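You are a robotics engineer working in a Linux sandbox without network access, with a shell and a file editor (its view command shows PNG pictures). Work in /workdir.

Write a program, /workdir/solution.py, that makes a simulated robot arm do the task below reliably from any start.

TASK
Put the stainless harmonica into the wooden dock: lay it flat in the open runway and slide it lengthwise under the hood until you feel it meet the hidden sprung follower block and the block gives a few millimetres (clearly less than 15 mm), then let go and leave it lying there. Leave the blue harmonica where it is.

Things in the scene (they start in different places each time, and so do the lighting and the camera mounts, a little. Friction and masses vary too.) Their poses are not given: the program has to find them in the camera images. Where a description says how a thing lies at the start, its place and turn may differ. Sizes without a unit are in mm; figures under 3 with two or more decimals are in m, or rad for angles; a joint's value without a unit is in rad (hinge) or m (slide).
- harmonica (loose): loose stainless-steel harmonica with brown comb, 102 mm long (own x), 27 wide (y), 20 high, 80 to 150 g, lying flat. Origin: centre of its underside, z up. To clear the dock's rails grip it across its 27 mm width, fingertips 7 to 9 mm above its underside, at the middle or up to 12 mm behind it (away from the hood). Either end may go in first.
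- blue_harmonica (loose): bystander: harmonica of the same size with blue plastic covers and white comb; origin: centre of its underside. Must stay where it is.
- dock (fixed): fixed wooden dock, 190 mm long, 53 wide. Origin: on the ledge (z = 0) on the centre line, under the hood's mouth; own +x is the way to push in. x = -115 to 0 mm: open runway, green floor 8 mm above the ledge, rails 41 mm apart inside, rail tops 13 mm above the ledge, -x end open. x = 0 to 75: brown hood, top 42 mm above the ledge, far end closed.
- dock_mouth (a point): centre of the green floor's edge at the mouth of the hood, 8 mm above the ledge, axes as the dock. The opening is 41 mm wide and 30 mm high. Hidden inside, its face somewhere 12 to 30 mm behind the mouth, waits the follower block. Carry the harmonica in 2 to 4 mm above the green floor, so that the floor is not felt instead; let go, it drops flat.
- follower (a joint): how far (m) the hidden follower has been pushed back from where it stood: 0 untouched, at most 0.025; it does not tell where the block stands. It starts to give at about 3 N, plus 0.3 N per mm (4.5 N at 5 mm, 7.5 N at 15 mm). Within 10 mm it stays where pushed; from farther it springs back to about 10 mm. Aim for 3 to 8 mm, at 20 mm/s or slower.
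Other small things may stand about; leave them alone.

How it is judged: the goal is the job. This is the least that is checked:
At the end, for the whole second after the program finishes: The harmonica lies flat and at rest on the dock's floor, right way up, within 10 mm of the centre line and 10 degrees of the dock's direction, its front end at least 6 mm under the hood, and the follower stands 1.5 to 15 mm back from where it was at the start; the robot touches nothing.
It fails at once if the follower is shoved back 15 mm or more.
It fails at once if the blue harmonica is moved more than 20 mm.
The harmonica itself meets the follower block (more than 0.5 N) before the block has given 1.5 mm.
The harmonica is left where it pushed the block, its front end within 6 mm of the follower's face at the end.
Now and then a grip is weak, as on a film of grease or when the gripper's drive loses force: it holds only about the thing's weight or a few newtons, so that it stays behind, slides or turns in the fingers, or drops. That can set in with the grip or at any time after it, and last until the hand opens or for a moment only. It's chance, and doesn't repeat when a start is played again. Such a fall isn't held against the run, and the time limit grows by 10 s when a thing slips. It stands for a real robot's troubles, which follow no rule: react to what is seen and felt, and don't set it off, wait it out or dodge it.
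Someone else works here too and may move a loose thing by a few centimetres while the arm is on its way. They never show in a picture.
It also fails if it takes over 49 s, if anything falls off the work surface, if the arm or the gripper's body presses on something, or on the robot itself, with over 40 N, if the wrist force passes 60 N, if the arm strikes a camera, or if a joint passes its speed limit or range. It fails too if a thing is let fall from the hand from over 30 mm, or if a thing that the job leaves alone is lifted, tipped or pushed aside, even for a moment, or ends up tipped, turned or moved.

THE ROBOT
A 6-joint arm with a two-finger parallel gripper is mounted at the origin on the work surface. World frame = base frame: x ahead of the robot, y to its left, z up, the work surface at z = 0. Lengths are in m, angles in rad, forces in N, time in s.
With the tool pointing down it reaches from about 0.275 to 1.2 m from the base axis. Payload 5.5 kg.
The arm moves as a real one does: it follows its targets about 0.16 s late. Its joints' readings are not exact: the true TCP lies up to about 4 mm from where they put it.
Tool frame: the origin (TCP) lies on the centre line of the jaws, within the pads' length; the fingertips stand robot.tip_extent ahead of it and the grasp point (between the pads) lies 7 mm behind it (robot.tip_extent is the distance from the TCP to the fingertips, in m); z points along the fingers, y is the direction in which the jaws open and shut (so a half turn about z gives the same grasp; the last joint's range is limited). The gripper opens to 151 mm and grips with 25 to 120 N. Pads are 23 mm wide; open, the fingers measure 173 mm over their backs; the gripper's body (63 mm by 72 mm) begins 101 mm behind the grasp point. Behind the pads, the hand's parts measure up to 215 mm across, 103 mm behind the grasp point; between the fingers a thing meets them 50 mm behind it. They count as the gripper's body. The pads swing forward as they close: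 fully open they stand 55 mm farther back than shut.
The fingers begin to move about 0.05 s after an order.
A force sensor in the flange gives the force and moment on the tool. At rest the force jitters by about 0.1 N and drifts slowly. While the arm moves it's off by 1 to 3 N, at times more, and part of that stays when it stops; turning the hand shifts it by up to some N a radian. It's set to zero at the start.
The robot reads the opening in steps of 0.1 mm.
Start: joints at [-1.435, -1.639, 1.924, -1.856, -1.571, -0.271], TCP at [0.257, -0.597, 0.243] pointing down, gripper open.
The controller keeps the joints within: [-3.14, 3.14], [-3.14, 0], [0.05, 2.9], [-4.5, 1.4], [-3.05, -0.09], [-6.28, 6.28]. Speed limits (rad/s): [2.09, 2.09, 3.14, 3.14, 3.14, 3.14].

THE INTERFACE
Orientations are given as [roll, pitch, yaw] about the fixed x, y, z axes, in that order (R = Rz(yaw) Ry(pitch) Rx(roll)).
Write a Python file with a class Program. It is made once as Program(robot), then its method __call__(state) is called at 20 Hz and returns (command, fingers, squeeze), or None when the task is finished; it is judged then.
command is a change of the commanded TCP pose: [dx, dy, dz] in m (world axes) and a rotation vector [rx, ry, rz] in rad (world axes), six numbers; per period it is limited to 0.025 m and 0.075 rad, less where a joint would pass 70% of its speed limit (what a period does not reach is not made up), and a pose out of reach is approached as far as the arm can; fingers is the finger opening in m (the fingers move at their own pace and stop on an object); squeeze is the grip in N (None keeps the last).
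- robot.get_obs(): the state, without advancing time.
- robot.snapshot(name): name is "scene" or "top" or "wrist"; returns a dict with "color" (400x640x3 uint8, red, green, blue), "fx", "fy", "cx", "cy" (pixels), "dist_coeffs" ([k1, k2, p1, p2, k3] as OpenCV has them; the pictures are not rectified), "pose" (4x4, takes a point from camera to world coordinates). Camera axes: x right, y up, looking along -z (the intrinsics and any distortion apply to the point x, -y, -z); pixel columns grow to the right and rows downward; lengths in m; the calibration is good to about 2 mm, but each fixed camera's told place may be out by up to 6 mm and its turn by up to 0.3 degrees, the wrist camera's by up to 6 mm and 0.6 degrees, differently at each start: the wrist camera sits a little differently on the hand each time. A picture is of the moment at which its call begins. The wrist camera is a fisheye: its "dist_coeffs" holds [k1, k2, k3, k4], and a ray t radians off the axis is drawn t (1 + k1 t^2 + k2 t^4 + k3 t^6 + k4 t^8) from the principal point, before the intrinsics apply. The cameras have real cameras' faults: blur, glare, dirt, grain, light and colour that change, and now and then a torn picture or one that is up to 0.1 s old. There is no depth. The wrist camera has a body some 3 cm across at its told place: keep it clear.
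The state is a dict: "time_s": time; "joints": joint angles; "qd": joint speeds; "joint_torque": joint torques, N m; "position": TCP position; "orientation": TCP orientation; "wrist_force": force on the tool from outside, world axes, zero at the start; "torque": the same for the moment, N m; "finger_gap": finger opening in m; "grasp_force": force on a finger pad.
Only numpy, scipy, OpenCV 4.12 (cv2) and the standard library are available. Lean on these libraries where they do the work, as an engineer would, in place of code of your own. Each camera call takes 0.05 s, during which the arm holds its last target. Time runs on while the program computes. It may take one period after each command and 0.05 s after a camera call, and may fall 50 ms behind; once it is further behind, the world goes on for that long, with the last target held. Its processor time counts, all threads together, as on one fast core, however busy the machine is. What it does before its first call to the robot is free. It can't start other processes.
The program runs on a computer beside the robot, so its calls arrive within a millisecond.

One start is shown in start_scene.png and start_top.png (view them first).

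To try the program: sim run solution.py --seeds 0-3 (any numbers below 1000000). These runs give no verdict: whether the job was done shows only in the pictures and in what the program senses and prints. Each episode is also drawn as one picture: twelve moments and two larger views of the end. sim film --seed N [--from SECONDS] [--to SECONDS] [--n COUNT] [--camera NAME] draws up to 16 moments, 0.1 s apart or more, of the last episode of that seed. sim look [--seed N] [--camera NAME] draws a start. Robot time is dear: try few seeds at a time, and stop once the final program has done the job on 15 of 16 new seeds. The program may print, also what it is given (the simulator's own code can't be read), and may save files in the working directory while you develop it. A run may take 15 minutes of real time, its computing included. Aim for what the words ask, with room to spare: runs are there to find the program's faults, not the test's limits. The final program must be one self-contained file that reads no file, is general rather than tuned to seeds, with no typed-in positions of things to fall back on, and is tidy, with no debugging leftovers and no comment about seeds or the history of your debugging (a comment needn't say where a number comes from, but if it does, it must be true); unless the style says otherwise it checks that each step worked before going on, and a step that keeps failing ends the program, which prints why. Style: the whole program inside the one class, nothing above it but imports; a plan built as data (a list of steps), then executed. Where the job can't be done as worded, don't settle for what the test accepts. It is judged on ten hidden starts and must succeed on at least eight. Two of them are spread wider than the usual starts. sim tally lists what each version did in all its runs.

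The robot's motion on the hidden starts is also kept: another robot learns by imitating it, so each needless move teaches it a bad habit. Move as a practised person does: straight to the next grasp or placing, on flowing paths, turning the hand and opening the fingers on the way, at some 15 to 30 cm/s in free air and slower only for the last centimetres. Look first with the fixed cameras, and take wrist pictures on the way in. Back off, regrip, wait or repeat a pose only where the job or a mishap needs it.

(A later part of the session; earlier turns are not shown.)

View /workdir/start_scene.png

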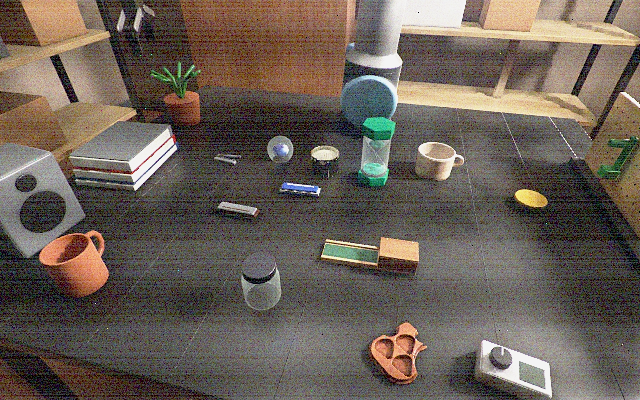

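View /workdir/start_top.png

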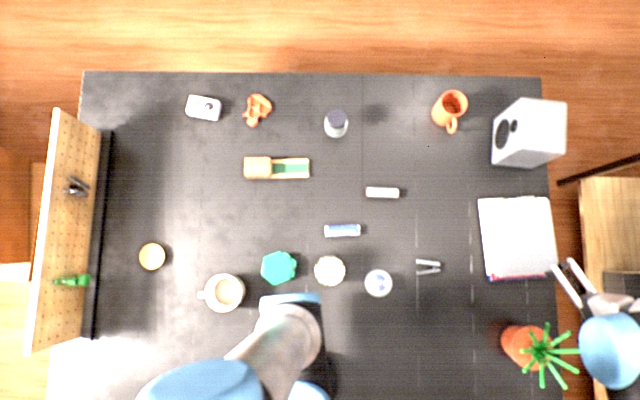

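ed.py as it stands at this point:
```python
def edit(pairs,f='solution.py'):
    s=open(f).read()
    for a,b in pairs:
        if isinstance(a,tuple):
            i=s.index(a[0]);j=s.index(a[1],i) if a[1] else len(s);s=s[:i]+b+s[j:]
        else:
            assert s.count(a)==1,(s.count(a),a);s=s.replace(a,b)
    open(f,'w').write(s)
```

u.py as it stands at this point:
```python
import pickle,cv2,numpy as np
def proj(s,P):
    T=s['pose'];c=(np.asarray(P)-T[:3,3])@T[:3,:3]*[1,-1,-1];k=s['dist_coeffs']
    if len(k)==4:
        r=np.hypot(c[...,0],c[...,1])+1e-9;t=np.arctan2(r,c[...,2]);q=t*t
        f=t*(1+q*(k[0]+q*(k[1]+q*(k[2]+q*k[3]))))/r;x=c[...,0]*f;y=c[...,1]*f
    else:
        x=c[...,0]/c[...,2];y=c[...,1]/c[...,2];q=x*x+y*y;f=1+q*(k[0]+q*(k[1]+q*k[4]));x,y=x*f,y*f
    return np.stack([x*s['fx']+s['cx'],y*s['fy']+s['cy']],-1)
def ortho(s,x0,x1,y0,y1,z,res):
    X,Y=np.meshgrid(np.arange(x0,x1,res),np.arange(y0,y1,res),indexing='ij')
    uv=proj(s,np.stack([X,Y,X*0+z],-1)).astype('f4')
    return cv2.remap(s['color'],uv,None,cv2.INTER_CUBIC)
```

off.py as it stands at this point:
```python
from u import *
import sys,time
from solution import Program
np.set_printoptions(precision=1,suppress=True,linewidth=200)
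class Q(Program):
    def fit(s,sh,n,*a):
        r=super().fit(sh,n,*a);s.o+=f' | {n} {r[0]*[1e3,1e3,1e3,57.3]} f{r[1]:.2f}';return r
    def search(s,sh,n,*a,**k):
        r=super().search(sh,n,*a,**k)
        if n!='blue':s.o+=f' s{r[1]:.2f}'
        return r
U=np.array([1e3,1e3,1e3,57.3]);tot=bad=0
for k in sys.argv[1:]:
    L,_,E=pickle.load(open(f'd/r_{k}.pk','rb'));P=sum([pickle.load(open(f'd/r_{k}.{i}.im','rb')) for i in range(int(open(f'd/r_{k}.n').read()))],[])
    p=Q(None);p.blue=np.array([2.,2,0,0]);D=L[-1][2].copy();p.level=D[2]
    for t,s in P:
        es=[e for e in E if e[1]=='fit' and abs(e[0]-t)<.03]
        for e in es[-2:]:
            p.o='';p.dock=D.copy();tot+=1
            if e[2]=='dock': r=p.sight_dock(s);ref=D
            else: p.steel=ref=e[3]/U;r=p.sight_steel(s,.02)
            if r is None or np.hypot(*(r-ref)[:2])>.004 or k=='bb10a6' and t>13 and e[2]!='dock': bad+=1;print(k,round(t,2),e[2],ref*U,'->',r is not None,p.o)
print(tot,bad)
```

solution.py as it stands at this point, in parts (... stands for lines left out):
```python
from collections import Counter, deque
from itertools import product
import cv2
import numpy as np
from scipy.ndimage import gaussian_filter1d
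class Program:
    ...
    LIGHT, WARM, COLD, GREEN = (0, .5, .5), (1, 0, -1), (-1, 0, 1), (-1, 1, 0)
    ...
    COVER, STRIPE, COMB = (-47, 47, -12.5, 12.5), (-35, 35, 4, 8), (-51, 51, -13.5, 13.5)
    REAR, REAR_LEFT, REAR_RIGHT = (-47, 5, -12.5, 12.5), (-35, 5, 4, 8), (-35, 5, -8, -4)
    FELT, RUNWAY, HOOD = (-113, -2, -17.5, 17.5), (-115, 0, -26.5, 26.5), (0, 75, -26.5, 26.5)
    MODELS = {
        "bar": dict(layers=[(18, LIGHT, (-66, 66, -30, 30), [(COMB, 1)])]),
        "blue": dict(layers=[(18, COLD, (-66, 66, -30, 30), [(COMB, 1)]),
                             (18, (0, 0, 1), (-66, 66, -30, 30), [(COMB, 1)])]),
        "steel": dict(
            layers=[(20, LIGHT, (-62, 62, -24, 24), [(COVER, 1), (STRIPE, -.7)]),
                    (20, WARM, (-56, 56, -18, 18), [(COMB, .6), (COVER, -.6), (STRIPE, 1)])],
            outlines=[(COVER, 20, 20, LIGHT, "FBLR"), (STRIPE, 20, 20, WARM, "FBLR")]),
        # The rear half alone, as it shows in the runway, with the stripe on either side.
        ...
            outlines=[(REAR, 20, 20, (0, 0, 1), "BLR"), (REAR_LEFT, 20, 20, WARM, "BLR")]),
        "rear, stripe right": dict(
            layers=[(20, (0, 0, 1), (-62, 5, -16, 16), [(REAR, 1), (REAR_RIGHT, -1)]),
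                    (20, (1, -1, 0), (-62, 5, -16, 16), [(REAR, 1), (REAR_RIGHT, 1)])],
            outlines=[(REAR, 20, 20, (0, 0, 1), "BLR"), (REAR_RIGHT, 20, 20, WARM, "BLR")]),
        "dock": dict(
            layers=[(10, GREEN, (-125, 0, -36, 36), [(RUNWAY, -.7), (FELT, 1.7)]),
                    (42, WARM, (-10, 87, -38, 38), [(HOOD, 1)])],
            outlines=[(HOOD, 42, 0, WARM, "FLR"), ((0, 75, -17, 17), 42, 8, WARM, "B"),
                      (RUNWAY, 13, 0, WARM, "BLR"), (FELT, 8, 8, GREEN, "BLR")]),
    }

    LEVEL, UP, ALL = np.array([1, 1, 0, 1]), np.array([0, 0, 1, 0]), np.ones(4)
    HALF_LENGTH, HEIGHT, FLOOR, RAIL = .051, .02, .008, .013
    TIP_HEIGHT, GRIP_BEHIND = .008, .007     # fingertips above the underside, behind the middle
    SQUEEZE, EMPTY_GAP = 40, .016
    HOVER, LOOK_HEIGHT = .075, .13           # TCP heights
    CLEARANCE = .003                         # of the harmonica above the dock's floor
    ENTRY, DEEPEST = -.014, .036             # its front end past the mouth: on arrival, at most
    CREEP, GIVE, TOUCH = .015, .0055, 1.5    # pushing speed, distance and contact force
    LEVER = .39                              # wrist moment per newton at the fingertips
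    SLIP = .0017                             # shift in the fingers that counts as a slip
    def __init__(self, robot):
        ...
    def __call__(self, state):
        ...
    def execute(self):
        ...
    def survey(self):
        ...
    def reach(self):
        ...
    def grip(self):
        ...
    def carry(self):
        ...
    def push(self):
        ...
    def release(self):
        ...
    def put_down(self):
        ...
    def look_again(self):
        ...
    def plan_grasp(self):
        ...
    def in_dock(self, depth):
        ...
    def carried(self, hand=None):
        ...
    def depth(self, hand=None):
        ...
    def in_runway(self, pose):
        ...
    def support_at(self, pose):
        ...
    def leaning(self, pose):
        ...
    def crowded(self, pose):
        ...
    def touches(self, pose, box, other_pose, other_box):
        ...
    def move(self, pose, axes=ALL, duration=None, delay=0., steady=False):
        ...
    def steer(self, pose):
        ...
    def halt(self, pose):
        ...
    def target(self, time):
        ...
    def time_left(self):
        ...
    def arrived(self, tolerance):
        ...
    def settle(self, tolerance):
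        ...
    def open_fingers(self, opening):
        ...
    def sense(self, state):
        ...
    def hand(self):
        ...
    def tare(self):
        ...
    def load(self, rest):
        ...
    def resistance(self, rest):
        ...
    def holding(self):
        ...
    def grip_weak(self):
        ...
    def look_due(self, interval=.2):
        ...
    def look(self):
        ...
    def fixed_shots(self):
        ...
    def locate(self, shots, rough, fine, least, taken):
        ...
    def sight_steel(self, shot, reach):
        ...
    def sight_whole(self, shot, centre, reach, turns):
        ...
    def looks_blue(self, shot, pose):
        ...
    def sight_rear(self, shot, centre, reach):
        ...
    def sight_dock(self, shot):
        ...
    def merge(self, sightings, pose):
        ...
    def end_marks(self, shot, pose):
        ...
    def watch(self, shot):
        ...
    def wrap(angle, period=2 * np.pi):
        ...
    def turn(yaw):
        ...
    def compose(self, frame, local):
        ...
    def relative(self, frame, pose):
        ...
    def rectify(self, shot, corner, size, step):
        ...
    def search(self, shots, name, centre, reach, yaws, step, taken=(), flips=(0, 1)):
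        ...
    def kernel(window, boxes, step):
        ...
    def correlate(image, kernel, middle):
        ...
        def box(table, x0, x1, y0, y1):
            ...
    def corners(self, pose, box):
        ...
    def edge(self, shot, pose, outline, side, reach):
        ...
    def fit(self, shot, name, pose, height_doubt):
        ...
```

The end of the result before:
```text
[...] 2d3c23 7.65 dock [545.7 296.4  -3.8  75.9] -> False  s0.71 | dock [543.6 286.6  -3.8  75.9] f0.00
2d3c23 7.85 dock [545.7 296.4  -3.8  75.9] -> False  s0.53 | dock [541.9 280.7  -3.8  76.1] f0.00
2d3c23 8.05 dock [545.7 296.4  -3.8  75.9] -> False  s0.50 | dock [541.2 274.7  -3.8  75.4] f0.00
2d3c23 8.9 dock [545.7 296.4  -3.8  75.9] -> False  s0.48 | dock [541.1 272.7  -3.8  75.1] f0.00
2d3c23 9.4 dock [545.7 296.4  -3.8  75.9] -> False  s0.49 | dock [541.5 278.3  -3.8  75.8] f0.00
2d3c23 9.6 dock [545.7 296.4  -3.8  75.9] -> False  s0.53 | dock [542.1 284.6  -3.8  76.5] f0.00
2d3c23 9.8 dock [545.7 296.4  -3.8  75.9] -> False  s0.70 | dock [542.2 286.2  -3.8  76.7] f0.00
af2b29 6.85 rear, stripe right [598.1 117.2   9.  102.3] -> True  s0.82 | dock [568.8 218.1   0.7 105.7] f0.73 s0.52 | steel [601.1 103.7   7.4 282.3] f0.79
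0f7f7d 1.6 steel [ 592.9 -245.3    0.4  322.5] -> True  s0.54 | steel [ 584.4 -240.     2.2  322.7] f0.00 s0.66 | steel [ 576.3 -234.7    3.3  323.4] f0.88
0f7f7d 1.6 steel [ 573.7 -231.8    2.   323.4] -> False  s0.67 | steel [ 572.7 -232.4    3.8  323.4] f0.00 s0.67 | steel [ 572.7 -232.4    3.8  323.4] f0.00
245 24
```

```bash
cd /workdir; python3 - <<'E'
from ed import edit
edit([("(42, WARM, (-10, 87, -38, 38), [(HOOD, 1)])]","(42, WARM, (8, 90, -38, 38), [((8, 75, -26.5, 26.5), 1)])]")])
E
OPENBLAS_NUM_THREADS=1 python3 off.py bb10a6 50f679 2d3c23 b3ad37 a571a5 af2b29 31f6d8 0f7f7d | grep -e '^...... [0-9.]* dock' -e '^[0-9]* [0-9]*$'
cat > t.py <<'E'
from u import *
import glob,time
from solution import Program
np.set_printoptions(precision=0,suppress=True,linewidth=200)
class Q(Program):
    def search(s,sh,n,*a,**k):
        r=super().search(sh,n,*a,**k);s.o+=f' {r[1]:.2f}' if len(sh)==1 else f' |{n} {r[1]:.2f}:';return r
    def fixed_shots(s): return [dict(d[n][0],color=cv2.GaussianBlur(d[n][0]['color'],(0,0),.7)) for n in('scene','top')]
for f in sorted(glob.glob('d/p*.pk')):
    d=pickle.load(open(f,'rb'));p=Q(None);p.o='';p.goal=np.array([.257,-.597,.243,-1.164]);list(p.survey())
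    print(f[2:10].ljust(9),p.o,*[(q*[1e3,1e3,0,57.3])[[0,1,3]] for q in (p.dock,p.blue,p.steel)])
E
python3 t.py; sed -n 1,420p solution.py
```

```text
bb10a6 8.9 dock [589.5 216.6   1.4  80.9] -> False  s0.75 | dock [588.4 206.1   1.4  80.6] f0.00
bb10a6 9.75 dock [589.5 216.6   1.4  80.9] -> False  s0.68 | dock [588.4 205.    1.4  80.3] f0.00
50f679 9.76 dock [519.6 252.1   0.7  73.3] -> True  s0.43 | dock [519.7 246.5   0.7  73.5] f0.50
50f679 9.96 dock [519.6 252.1   0.7  73.3] -> False  s0.48 | dock [517.2 238.2   0.7  74.5] f0.00
50f679 10.16 dock [519.6 252.1   0.7  73.3] -> False  s0.52 | dock [514.3 239.    0.7  74.2] f0.00
2d3c23 5.9 dock [545.7 296.4  -3.8  75.9] -> False  s0.51 | dock [539.7 273.   -3.8  75.9] f0.00
2d3c23 6.1 dock [545.7 296.4  -3.8  75.9] -> False  s0.71 | dock [541.3 283.   -3.8  76.8] f0.00
2d3c23 7.85 dock [545.7 296.4  -3.8  75.9] -> False  s0.57 | dock [541.2 278.1  -3.8  76.2] f0.00
2d3c23 8.05 dock [545.7 296.4  -3.8  75.9] -> False  s0.54 | dock [540.2 272.9  -3.8  75.9] f0.00
2d3c23 8.9 dock [545.7 296.4  -3.8  75.9] -> False  s0.50 | dock [541.1 272.7  -3.8  75.1] f0.00
2d3c23 9.4 dock [545.7 296.4  -3.8  75.9] -> False  s0.53 | dock [541.5 278.3  -3.8  75.8] f0.00
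2d3c23 9.6 dock [545.7 296.4  -3.8  75.9] -> False  s0.57 | dock [539.8 275.   -3.8  76.4] f0.00
245 24
p0.pk      |dock 0.66: 0.81 0.64 |blue 0.69: 0.80 0.60 |bar 0.91: 0.68 0.53 [581. 217. 105.] [ 627. -205.  443.] [ 504. -193.  210.]
p1.pk      |dock 0.73: 0.83 0.66 |blue 0.75: 0.83 0.67 |bar 0.88: 0.54 0.48 [512. 252.  75.] [470. -81.  71.] [ 525. -223.  161.]
p10.pk     |dock 0.60: 0.85 0.46 |blue 0.79: 0.81 0.70 |bar 0.87: 0.62 0.45 [526.  95.  79.] [ 605. -231.  120.] [486. -90. 124.]
p11.pk     |dock 0.63: 0.80 0.51 |blue 0.57: 0.80 0.33 |bar 0.76: 0.68 0.42 [416.  94.  75.] [ 596. -311.  109.] [594. -44. 401.]
p2.pk      |dock 0.63: 0.80 0.75 |blue 0.67: 0.72 0.59 |bar 0.84: 0.54 0.53 [605. 204.  82.] [437. -28. 480.] [ 546. -269.  176.]
p3.pk      |dock 0.56: 0.87 0.44 |blue 0.78: 0.84 0.74 |bar 0.85: 0.52 0.45 [541. 292.  75.] [ 586. -212.   71.] [ 478. -132.  326.]
p4.pk      |dock 0.72: 0.83 0.67 |blue 0.76: 0.75 0.76 |bar 0.83: 0.58 0.45 [580. 108.  94.] [ 509. -112.  304.] [ 584. -257.  322.]
p5.pk      |dock 0.73: 0.78 0.67 |blue 0.79: 0.75 0.79 |bar 0.88: 0.65 0.54 [484.  70.  75.] [ 411. -108.  289.] [ 655. -276.  431.]
p6.pk      |dock 0.69: 0.89 0.65 |blue 0.79: 0.85 0.75 |bar 0.88: 0.65 0.49 [512. 232.  86.] [ 520. -157.   97.] [ 663. -128.  326.]
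p7.pk      |dock 0.62: 0.72 0.60 |blue 0.79: 0.83 0.76 |bar 0.88: 0.57 0.50 [554. 163.  97.] [ 438. -132.   75.] [ 600. -223.  371.]
p8.pk      |dock 0.71: 0.80 0.79 |blue 0.79: 0.75 0.82 |bar 0.83: 0.62 0.57 [629. 187. 101.] [473. -98. 296.] [ 641. -272.  308.]
p9.pk      |dock 0.70: 0.89 0.63 |blue 0.79: 0.85 0.72 |bar 0.88: 0.65 0.41 [590. 214.  79.] [ 582. -251.   79.] [518. -43. 296.]
p_014580   |dock 0.71: 0.70 0.85 |blue 0.84: 0.82 0.85 |bar 0.90: 0.58 0.60 [463. 211. 105.] [489. -38.  56.] [ 568. -244.  450.]
p_0340d5   |dock 0.50: 0.82 0.34 |blue 0.73: 0.86 0.65 |bar 0.85: 0.64 0.40 [501. 133.  75.] [ 630. -231.  229.] [452. -76. 184.]
p_1b4ff8   |dock 0.67: 0.84 0.60 |blue 0.72: 0.69 0.79 |bar 0.84: 0.66 0.43 [627.  71.  75.] [495. -68. 292.] [ 616. -206.  383.]
p_285a08   |dock 0.65: 0.84 0.79 |blue 0.80: 0.85 0.75 |bar 0.83: 0.53 0.58 [513. 220.  97.] [ 672. -285.  240.] [413. -57. 337.]
p_293a0b   |dock 0.57: 0.79 0.49 |blue 0.74: 0.74 0.75 |bar 0.87: 0.51 0.45 [635. 181.  94.] [ 601. -256.  266.] [467. -13. 334.]
p_2ca80f   |dock 0.68: 0.86 0.63 |blue 0.79: 0.84 0.71 |bar 0.88: 0.59 0.45 [662. 149.  86.] [ 586. -206.   60.] [ 452. -112.  116.]
p_32bce5   |dock 0.56: 0.85 0.49 |blue 0.73: 0.77 0.75 |bar 0.83: 0.55 0.44 [690. 149.  86.] [ 637. -216.  128.] [484. -34. 289.]
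p_3f6732   |dock 0.76: 0.87 0.67 |blue 0.81: 0.86 0.74 |bar 0.86: 0.70 0.54 [644. 258.  75.] [ 574. -218.   79.] [ 594. -106.  199.]
p_436f98   |dock 0.65: 0.74 0.83 |blue 0.78: 0.79 0.81 |bar 0.87: 0.58 0.52 [555. 221.  83.] [ 627. -296.  278.] [552. -46. 270.]
p_4e3111   |dock 0.66: 0.76 0.58 |blue 0.79: 0.77 0.76 |bar 0.86: 0.60 0.51 [498. 239. 105.] [ 655. -260.  281.] [516.  27. 199.]
p_6058b4   |dock 0.73: 0.80 0.81 |blue 0.76: 0.75 0.81 |bar 0.83: 0.63 0.61 [480.  64.  86.] [ 444. -141.  277.] [ 623. -261.  244.]
p_791f3e   |dock 0.70: 0.79 0.75 |blue 0.79: 0.74 0.78 |bar 0.90: 0.60 0.60 [492. 282.  94.] [458. -97. 281.] [ 583. -346.  255.]
p_7a32d4   |dock 0.55: 0.52 0.65 |blue 0.78: 0.80 0.73 |bar 0.89: 0.47 0.41 [698.  50.  83.] [ 604. -210.   86.] [585. -21. 315.]
p_7f55e7   |dock 0.68: 0.77 0.81 |blue 0.86: 0.84 0.86 |bar 0.85: 0.62 0.63 [538. 302.  86.] [480. -72. 270.] [ 560. -186.  364.]
p_7f9ad5   |dock 0.64: 0.79 0.67 |blue 0.80: 0.81 0.74 |bar 0.80: 0.64 0.41 [577. 264.  79.] [ 604. -278.  439.] [571.  29. 188.]
p_8db231   |dock 0.64: 0.89 0.60 |blue 0.64: 0.85 0.51 |bar 0.85: 0.57 0.50 [679.  89.  83.] [506. -54. 450.] [ 612. -378.  180.]
p_92f63c   |dock 0.50: 0.82 0.37 |blue 0.84: 0.83 0.81 |bar 0.87: 0.56 0.41 [411. 280.  94.] [485. -80. 124.] [ 586. -274.  341.]
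p_b8acfa   |dock 0.81: 0.86 0.78 |blue 0.82: 0.81 0.78 |bar 0.89: 0.65 0.61 [570. 293.  75.] [ 656. -227.  109.] [585.   7. 255.]
p_c08b6d   |dock 0.73: 0.86 0.87 |blue 0.82: 0.84 0.86 |bar 0.85: 0.57 0.61 [475. 246.  83.] [ 604. -272.  293.] [482. -57. 139.]
p_dde319   |dock 0.70: 0.85 0.61 |blue 0.83: 0.86 0.77 |bar 0.89: 0.64 0.54 [490. 202.  94.] [ 589. -259.  116.] [556. -61. 420.]
p_f051ac   |dock 0.73: 0.89 0.64 |blue 0.68: 0.84 0.60 |bar 0.88: 0.60 0.52 [598.  76.  90.] [ 491. -123.  458.] [ 502. -311.  476.]
p_f227e8   |dock 0.65: 0.80 0.56 |blue 0.76: 0.84 0.70 |bar 0.86: 0.54 0.49 [528. 228.  86.] [ 593. -246.  236.] [ 558. -113.  330.]
p_f5198a   |dock 0.61: 0.87 0.59 |blue 0.80: 0.82 0.80 |bar 0.87: 0.52 0.53 [612.  99.  83.] [ 622. -196.   86.] [ 529. -110.  154.]
p_f71b45   |dock 0.77: 0.83 0.68 |blue 0.80: 0.84 0.78 |bar 0.88: 0.60 0.60 [447. 218.  75.] [ 606. -284.   97.] [454. -50. 450.]
p_f7a742   |dock 0.51: 0.83 0.29 |blue 0.71: 0.85 0.60 |bar 0.85: 0.66 0.40 [504. 261.  75.] [ 656. -267.   94.] [512. -55. 364.]
p_f9be49   |dock 0.75: 0.88 0.62 |blue 0.84: 0.85 0.80 |bar 0.88: 0.59 0.63 [608. 252.  90.] [468. -42.  90.] [ 591. -381.  289.]
p_fadc30   |dock 0.58: 0.88 0.45 |blue 0.77: 0.85 0.66 |bar 0.88: 0.69 0.44 [668. 253.  98.] [463. -93. 435.] [ 537. -390.   41.]
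p_fe7de7   |dock 0.66: 0.84 0.57 |blue 0.75: 0.84 0.68 |bar 0.89: 0.58 0.50 [506. 256.  90.] [ 629. -323.   56.] [ 474. -228.  274.]
from collections import Counter, deque
from itertools import product

import cv2
import numpy as np
from scipy.ndimage import gaussian_filter1d


class Program:
    """Slides the steel harmonica under the dock's hood until the hidden follower gives.

    The fixed cameras find things roughly. The wrist camera, kept on the hood's side of the hand,
    guides the grasp, watches the harmonica for slips and measures it against the dock, so that
    the camera's mounting error cancels. The follower is felt by the moment at the wrist.
    Poses are [x, y, z, yaw] with the tool pointing down; units are m, rad, N and s unless stated.
    """

    # Colour features, as weights on red, green and blue.
    LIGHT, WARM, COLD, GREEN = (0, .5, .5), (1, 0, -1), (-1, 0, 1), (-1, 1, 0)

    # Appearance models, in mm in each thing's own frame; a box is (x0, x1, y0, y1).
    # layers: (height, feature, window, [(box, weight), ...]), templates for the search.
    # outlines: (box, top, foot, feature, sides), edges inside which the feature is higher.
    COVER, STRIPE, COMB = (-47, 47, -12.5, 12.5), (-35, 35, 4, 8), (-51, 51, -13.5, 13.5)
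    REAR, REAR_LEFT, REAR_RIGHT = (-47, 5, -12.5, 12.5), (-35, 5, 4, 8), (-35, 5, -8, -4)
    FELT, RUNWAY, HOOD = (-113, -2, -17.5, 17.5), (-115, 0, -26.5, 26.5), (0, 75, -26.5, 26.5)
    MODELS = {
        "bar": dict(layers=[(18, LIGHT, (-66, 66, -30, 30), [(COMB, 1)])]),
        "blue": dict(layers=[(18, COLD, (-66, 66, -30, 30), [(COMB, 1)]),
                             (18, (0, 0, 1), (-66, 66, -30, 30), [(COMB, 1)])]),
        "steel": dict(
            layers=[(20, LIGHT, (-62, 62, -24, 24), [(COVER, 1), (STRIPE, -.7)]),
                    (20, WARM, (-56, 56, -18, 18), [(COMB, .6), (COVER, -.6), (STRIPE, 1)])],
            outlines=[(COVER, 20, 20, LIGHT, "FBLR"), (STRIPE, 20, 20, WARM, "FBLR")]),
        # The rear half alone, as it shows in the runway, with the stripe on either side.
        "rear, stripe left": dict(
            layers=[(20, (0, 0, 1), (-62, 5, -16, 16), [(REAR, 1), (REAR_LEFT, -1)]),
                    (20, (1, -1, 0), (-62, 5, -16, 16), [(REAR, 1), (REAR_LEFT, 1)])],
            outlines=[(REAR, 20, 20, (0, 0, 1), "BLR"), (REAR_LEFT, 20, 20, WARM, "BLR")]),
        "rear, stripe right": dict(
            layers=[(20, (0, 0, 1), (-62, 5, -16, 16), [(REAR, 1), (REAR_RIGHT, -1)]),
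                    (20, (1, -1, 0), (-62, 5, -16, 16), [(REAR, 1), (REAR_RIGHT, 1)])],
            outlines=[(REAR, 20, 20, (0, 0, 1), "BLR"), (REAR_RIGHT, 20, 20, WARM, "BLR")]),
        "dock": dict(
            layers=[(10, GREEN, (-125, 0, -36, 36), [(RUNWAY, -.7), (FELT, 1.7)]),
                    (42, WARM, (8, 90, -38, 38), [((8, 75, -26.5, 26.5), 1)])],
            outlines=[(HOOD, 42, 0, WARM, "FLR"), ((0, 75, -17, 17), 42, 8, WARM, "B"),
                      (RUNWAY, 13, 0, WARM, "BLR"), (FELT, 8, 8, GREEN, "BLR")]),
    }

    LEVEL, UP, ALL = np.array([1, 1, 0, 1]), np.array([0, 0, 1, 0]), np.ones(4)
    HALF_LENGTH, HEIGHT, FLOOR, RAIL = .051, .02, .008, .013
    TIP_HEIGHT, GRIP_BEHIND = .008, .007     # fingertips above the underside, behind the middle
    SQUEEZE, EMPTY_GAP = 40, .016
    HOVER, LOOK_HEIGHT = .075, .13           # TCP heights
    CLEARANCE = .003                         # of the harmonica above the dock's floor
    ENTRY, DEEPEST = -.014, .036             # its front end past the mouth: on arrival, at most
    CREEP, GIVE, TOUCH = .015, .0055, 1.5    # pushing speed, distance and contact force
    LEVER = .39                              # wrist moment per newton at the fingertips
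    SLIP = .0017                             # shift in the fingers that counts as a slip

    def __init__(self, robot):
        cv2.setNumThreads(1)
        self.robot = robot
        # A step returns None, or why it failed; then `mend` runs and the plan resumes.
        self.plan = [
            dict(do=self.survey, mend=None, resume=self.survey, tries=4),
            dict(do=self.reach, mend=self.look_again, resume=self.reach, tries=4),
            dict(do=self.grip, mend=self.put_down, resume=self.reach, tries=4),
            dict(do=self.carry, mend=self.put_down, resume=self.reach, tries=5),
            dict(do=self.push, mend=self.put_down, resume=self.reach, tries=4),
            dict(do=self.release, mend=None, resume=self.reach, tries=2),
        ]
        self.script = self.execute()
        self.state = self.commanded = self.goal = None
        self.strokes = []                    # overlapping moves under way
        self.clock = self.last_look = self.moved_at = 0.
        self.wrenches = deque(maxlen=5)
        self.fingers = None
        self.steel = self.blue = self.dock = None
        self.held = self.grasp = self.marks = self.support = None
        self.behind = self.GRIP_BEHIND
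        self.camera_error = np.zeros(4)      # the wrist camera's, in the hand's frame
        self.level = 0.                      # the table's height as the wrist camera sees it
        self.doubts = 0                      # pictures in a row that showed a slip
        self.started = False                 # whether the follower has begun to give

    def __call__(self, state):
        if self.state is None:
            self.state, self.fingers = state, state["finger_gap"]
            self.commanded = self.goal = self.hand()
        self.sense(state)
        self.wrenches.append(np.r_[state["wrist_force"], state["torque"]])
        if next(self.script, "over") == "over":
            return None
        step = self.target(self.clock + .05) - self.commanded
        x, y = self.commanded[:2]
        swing = (x * step[1] - y * step[0]) / (x * x + y * y)
        # Stay within what one period can do, the base and the last joint included.
        step /= max(1, np.linalg.norm(step[:3]) / .024, abs(step[3]) / .072,
                    abs(swing) / .066, abs(step[3] - swing) / .1)
        self.commanded = self.commanded + step
        if np.abs(step).max() > 1e-6:
            self.moved_at = self.clock
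        return [*step[:3], 0., 0., step[3]], self.fingers, self.SQUEEZE

    def execute(self):
        failures, index = Counter(), 0
        while index < len(self.plan):
            step = self.plan[index]
            trouble = yield from step["do"]()
            if trouble is None:
                index += 1
                continue
            failures[index] += 1
            print(f"{self.state['time_s']:.1f} s, {step['do'].__name__}: {trouble}")
            if step["mend"]:
                yield from step["mend"]()
            if failures[index] >= step["tries"]:
                print(f"Giving up: {step['do'].__name__} keeps failing ({trouble}).")
                return
            index = [other["do"] for other in self.plan].index(step["resume"])

    # --------------------------------------------------------------------- steps

    def survey(self):
        """Finds the dock and both harmonicas with the fixed cameras."""
        shots = self.fixed_shots()
        dock = self.locate(shots, "dock", "dock", .48, [])
        if dock is None:
            yield
            return "the dock is not to be seen"
        taken = [(dock, (-125, 85, -36, 36))]
        blue = self.locate(shots, "blue", "blue", .55, taken)
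        steel = blue if blue is None else self.locate(shots, "bar", "steel", .42,
                                                      taken + [(blue, (-60, 60, -25, 25))])
        if steel is None:
            yield
            return "the two harmonicas are not both to be seen"
        # Unwind the dock's heading about the one the hand gets by swinging the base alone.
        easy = self.goal[3] + np.arctan2(dock[1], dock[0]) - np.arctan2(self.goal[1], self.goal[0])
        dock[3] = easy + self.wrap(dock[3] - easy)
        self.dock, self.blue, self.steel = dock, blue, steel

    def reach(self):
        """Brings the open fingers down astride the harmonica, following it in wrist pictures."""
        grasp = self.plan_grasp()
        off = self.relative(self.goal, grasp)
        if self.goal[2] < self.HOVER - .02 and abs(off[0]) < .04 and abs(off[1]) + abs(off[3]) * .012 < .007:
            self.move(grasp)
            yield from self.settle(.001)
            return None
        hover = [0, 0, self.HOVER, 0]
        rising = self.goal[2] < self.HOVER - .005
        time = self.move(grasp, self.LEVEL, delay=.4 * rising)
        if rising:
            self.move(hover, self.UP)
        else:
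            self.move(hover, self.UP, max(.55 * time + .25, .7), delay=.45 * time)
        sightings, descending, rest, deadline = [], False, None, self.clock + time + 4
        while not (descending and self.arrived(.001)):
            yield
            left = self.relative(self.commanded, grasp)
            distance = np.hypot(*left[:2])
            if descending and self.load(rest)[2] > 10:
                self.halt(self.hand() + .003 * self.UP)
                return "the fingers met something on the way down"
            if not descending and self.clock > deadline:
                return "the harmonica is not where it was seen"
            if distance < .16 and self.hand()[2] > grasp[2] + .02 and self.look_due():
                seen = self.sight_steel(self.look(), .07)
                if seen is not None:
                    self.steel = self.merge(sightings, seen)
                    if descending and len(sightings) == 1:
                        self.halt(self.hand())
                        self.move(hover, self.UP)
                        descending, deadline = False, self.clock + 3
                    grasp = self.plan_grasp()
                    self.steer(grasp)
                    left = self.relative(self.commanded, grasp)
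            if (not descending and len(sightings) > 1
                    and np.hypot(*left[:2]) < .015 and abs(left[3]) < .12):
                self.move(grasp, self.UP, .85)
                descending, rest = True, self.tare()

    def grip(self):
        """Closes the fingers and measures how the harmonica sits in them."""
        self.fingers = self.EMPTY_GAP - .006
        deadline = self.clock + .8
        while self.state["grasp_force"] < .8 * self.SQUEEZE and self.clock < deadline:
            yield
        yield
        for _ in range(3):
            if not self.holding():
                return "the fingers closed on nothing"
            if self.grip_weak():
                return "the grip is weak"
            shot = self.look()
            seen = self.sight_steel(shot, .02)
            if seen is not None:
                break
            yield
        else:
            return "the harmonica is not to be seen in the fingers"
        self.steel, self.grasp = seen, self.hand()
        self.held = self.relative(self.grasp, seen)
        self.held[3] = self.wrap(self.held[3], np.pi)
        if abs(self.held[1]) > .012 or abs(self.held[3]) > .08:
            return "the harmonica sits badly in the fingers"
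        if self.marks is None:
            # The jaws centre and square it, so any offset seen is the wrist camera's own.
            self.camera_error, self.level = self.held * [0, 1, 0, 1], seen[2] - self.support
        self.held[[1, 3]] = self.camera_error[[1, 3]]
        self.marks = (shot, seen, self.end_marks(shot, seen))

    def carry(self):
        """Takes the harmonica low to the runway and down into it, lined up with the mouth."""
        seated = self.in_runway(self.steel)
        # Picked up tilted or far from its middle, it is laid in the runway and gripped afresh.
        askew = self.leaning(self.steel) or not -.002 < self.held[0] < .016
        if seated:
            depth = max(self.depth() - .004, self.ENTRY)
            time = self.move(self.in_dock(depth))
        else:
            depth = self.ENTRY - .03
            way = np.linspace(self.goal, self.in_dock(depth), 20)
            over_hood = any(self.touches(pose, (-60, 75, -35, 35), self.dock, self.HOOD) for pose in way)
            lift = self.move(self.goal + (.06 if over_hood else .04) * self.UP)
            crowded = over_hood or self.crowded(self.steel)
            time = self.move(way[-1], self.LEVEL, delay=lift * (.75 if crowded else .35))
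        sightings, lowering, slipped, rest = [], False, False, None
        deadline = self.clock + time + 3
        while not (lowering and self.arrived(.002)):
            yield
            if not self.holding():
                return "the harmonica fell from the fingers"
            self.steel = self.carried()
            if lowering and self.load(rest)[2] > 6:
                self.halt(self.hand())
                return "the harmonica touched down early"
            if not lowering and self.clock > deadline:
                return "the dock is not where it was seen"
            left = self.relative(self.commanded, self.in_dock(depth))
            near = np.hypot(*left[:2]) < .11 and abs(left[3]) < .5
            if self.look_due(.2 if near else .3):
                shot = self.look()
                self.watch(shot)
                seen = self.sight_dock(shot) if near else None
                if seen is not None:
                    self.dock = self.merge(sightings, seen)
                    self.steer(self.in_dock(depth))
                    left = self.relative(self.commanded, self.in_dock(depth))
            slipped = slipped or self.doubts > 1 or self.grip_weak()
            if slipped and (seated or np.hypot(*(self.commanded - self.grasp)[:2]) < .01
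                            or not self.crowded(self.carried(self.commanded))):
                return "the harmonica slipped"
            if not lowering and len(sightings) > 1 and np.hypot(*left[:2]) < .02 and abs(left[3]) < .1:
                depth = max(depth, self.ENTRY - .01 * askew)
                self.move(self.in_dock(depth), self.LEVEL, .3 if seated else .7)
                if not (slipped or askew):
                    self.move(self.in_dock(depth), self.UP, .3 if seated else .9)
                lowering, rest = True, self.tare()
            elif lowering and slipped and self.hand()[2] < self.in_dock(depth)[2] + .02:
                break
        if slipped or askew:
            return "the harmonica slipped" if slipped else "the harmonica was picked up askew"

    def push(self):
        """Slides the harmonica in until it meets the follower, and a few millimetres more."""
        rest = self.tare()
        start = self.depth(self.goal)
        if start < 0:
            self.move(self.in_dock(start * .15), duration=.6)
            start *= .15
        self.move(self.in_dock(self.DEEPEST), duration=(self.DEEPEST - start) / self.CREEP, steady=True)
        while self.resistance(rest) < self.TOUCH:
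            yield
            self.steel = self.carried()
            if not self.holding() or self.grip_weak() or self.doubts > 1:
                return "the harmonica slipped"
            if self.load(rest)[2] > 6:
                return "the harmonica drags on the floor"
            if self.arrived(.0005):
                return "no follower was felt"
            if self.look_due(.3) and self.resistance(rest) < self.TOUCH:
                self.watch(self.look())
        met = self.depth()
        if met < .007:
            self.halt(self.hand())
            return "the harmonica caught on the mouth"
        give = self.GIVE * (.6 if self.started else 1)
        self.halt(self.commanded)
        self.move(self.in_dock(met + give), steady=True,
                  duration=max(.05, (met + give - self.depth(self.goal)) / self.CREEP))
        before = self.watch(self.look())
        while not self.arrived(.0006):
            yield
            self.started = self.started or self.resistance(rest) > 3.2
            if self.resistance(rest) > 9:
                self.halt(self.hand())
                return "the harmonica met something hard"
        for _ in range(3):
            slid = self.watch(self.look())
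            moved = self.depth() - met + min(slid - min(before, 0), 0)
            if moved > give - .0025 and self.resistance(rest) > 2.8:
                print(f"Follower met {met * 1000:.0f} mm in and pushed {moved * 1000:.1f} mm, "
                      f"at {self.resistance(rest):.1f} N.")
                self.steel = self.compose(self.carried(), np.array([slid, 0, 0, 0]))
                return None
            yield
        return "the harmonica slipped before the follower had given enough"

    def release(self):
        """Lets go, lifts the hand clear and checks that the harmonica stayed."""
        left_at = self.relative(self.dock, self.steel)[0]
        yield from self.open_fingers(.044)
        self.move(self.goal + .06 * self.UP)
        yield from self.settle(.035)
        for _ in range(4):
            seen = self.sight_steel(self.look(), .03)
            if seen is not None:
                self.steel = seen
                if self.in_runway(seen) and self.relative(self.dock, seen)[0] > left_at - .005:
                    print("The harmonica lies in the dock.")
                    yield from self.settle(.001)
                    return None
            yield
        if seen is not None:
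            return "the harmonica did not stay where it was left"
        print("Let go in the dock, but the pictures were too poor to confirm it.")

    # ------------------------------------------------------------------ recovery

    def put_down(self):
        """Sets down what is still in the fingers, lets go and finds the harmonica again."""
        self.halt(self.commanded)
        self.doubts, self.behind = 0, self.GRIP_BEHIND
        ground = self.goal.copy()
        ground[2] = self.support_at(self.steel) + self.TIP_HEIGHT + self.robot.tip_extent
        if self.goal[2] > ground[2] + .006:
            yield from self.settle(.005)
            rest = self.tare()
            if self.goal[2] > ground[2] + .018:
                self.move(ground + .018 * self.UP)
            self.move(ground + .002 * self.UP, duration=.8, delay=self.time_left() * .6, steady=True)
            while self.holding() and not self.arrived(.001) and self.load(rest)[2] < 12:
                yield
            self.halt(self.hand())
        yield from self.open_fingers(.048)
        yield from self.settle(.002)
        seen = self.sight_steel(self.look(), .07)
        if seen is None:
            yield from self.look_again()
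        else:
            self.steel = seen

    def look_again(self):
        """Rises above where the harmonica was last, and searches more widely."""
        self.halt(self.commanded)
        rise = self.move([0, 0, self.LOOK_HEIGHT, 0], self.UP)
        self.move(np.r_[self.steel[:2] - self.turn(self.goal[3])[:, 0] * .03, 0, self.goal[3]],
                  self.LEVEL, delay=rise / 2)
        yield from self.settle(.003)
        seen = self.sight_steel(self.look(), .18)
        if seen is None:
            taken = [(self.dock, (-125, 85, -36, 36)), (self.blue, (-60, 60, -25, 25))]
            seen = self.locate(self.fixed_shots()[:1], "bar", "steel", .48, taken)
        if seen is not None:
            self.steel = seen

    # ------------------------------------------------------- grasp and dock poses

    def plan_grasp(self):
        """The hand's pose for gripping the harmonica; also sets an opening that has room."""
        ahead = self.goal[3] + self.wrap(self.steel[3] - self.goal[3], np.pi)
        yaw = min(ahead + np.pi * np.array([-1, 0, 1]),
                  key=lambda a: abs(a - self.commanded[3]) + .8 * abs(self.dock[3] - a))
        self.support = self.support_at(self.steel)
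        middle = np.r_[self.steel[:2], self.support + self.TIP_HEIGHT, yaw]
        options = list(product((self.behind, -.012, .026, -.03), (56, 48, 42)))
        for self.behind, opening in options + [options[2]]:
            pose = self.compose(middle, np.array([-self.behind, -self.camera_error[1], 0, 0]))
            span = (-15, 15, -opening / 2 - 16, opening / 2 + 16)
            if not self.touches(pose, span, self.blue, self.COMB):
                break
        else:
            if self.support > self.FLOOR:
                pose[2] = max(pose[2], self.HEIGHT + .003)
        if self.touches(pose, span, self.dock, self.RUNWAY):
            opening, pose[2] = min(opening, 48), max(pose[2], self.RAIL + .0035)
        self.fingers = opening / 1000
        return pose + self.robot.tip_extent * self.UP

    def in_dock(self, depth):
        """The hand's pose that carries the harmonica's front end `depth` past the mouth."""
        pose = self.compose(self.dock, np.array([depth - self.HALF_LENGTH, 0, 0, -self.held[3]]))
        pose[:2] -= self.turn(pose[3]) @ self.held[:2]
        pose[2] = self.grasp[2] - self.support + self.FLOOR + self.CLEARANCE
        return pose

    def carried(self, hand=None):
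        return self.compose(self.hand() if hand is None else hand, self.held)

    def depth(self, hand=None):
        return self.relative(self.dock, self.carried(hand))[0] + self.HALF_LENGTH

    def in_runway(self, pose):
        x, y, _, yaw = self.relative(self.dock, pose)
        return -.108 < x < 0 and abs(y) + abs(self.wrap(yaw, np.pi)) * .05 < .009

    def support_at(self, pose):
        """The height of what a harmonica at `pose` rests on."""
        middle = (-2, 2, -2, 2)
        if self.in_runway(pose):
            return self.FLOOR
        if self.touches(pose, middle, self.dock, self.RUNWAY):
            return self.RAIL - .002
        if self.touches(pose, middle, self.blue, self.COMB):
            return self.HEIGHT
        return self.HEIGHT * .6 if self.touches(pose, (-46, 46, -6, 6), self.blue, self.COVER) else 0.
```

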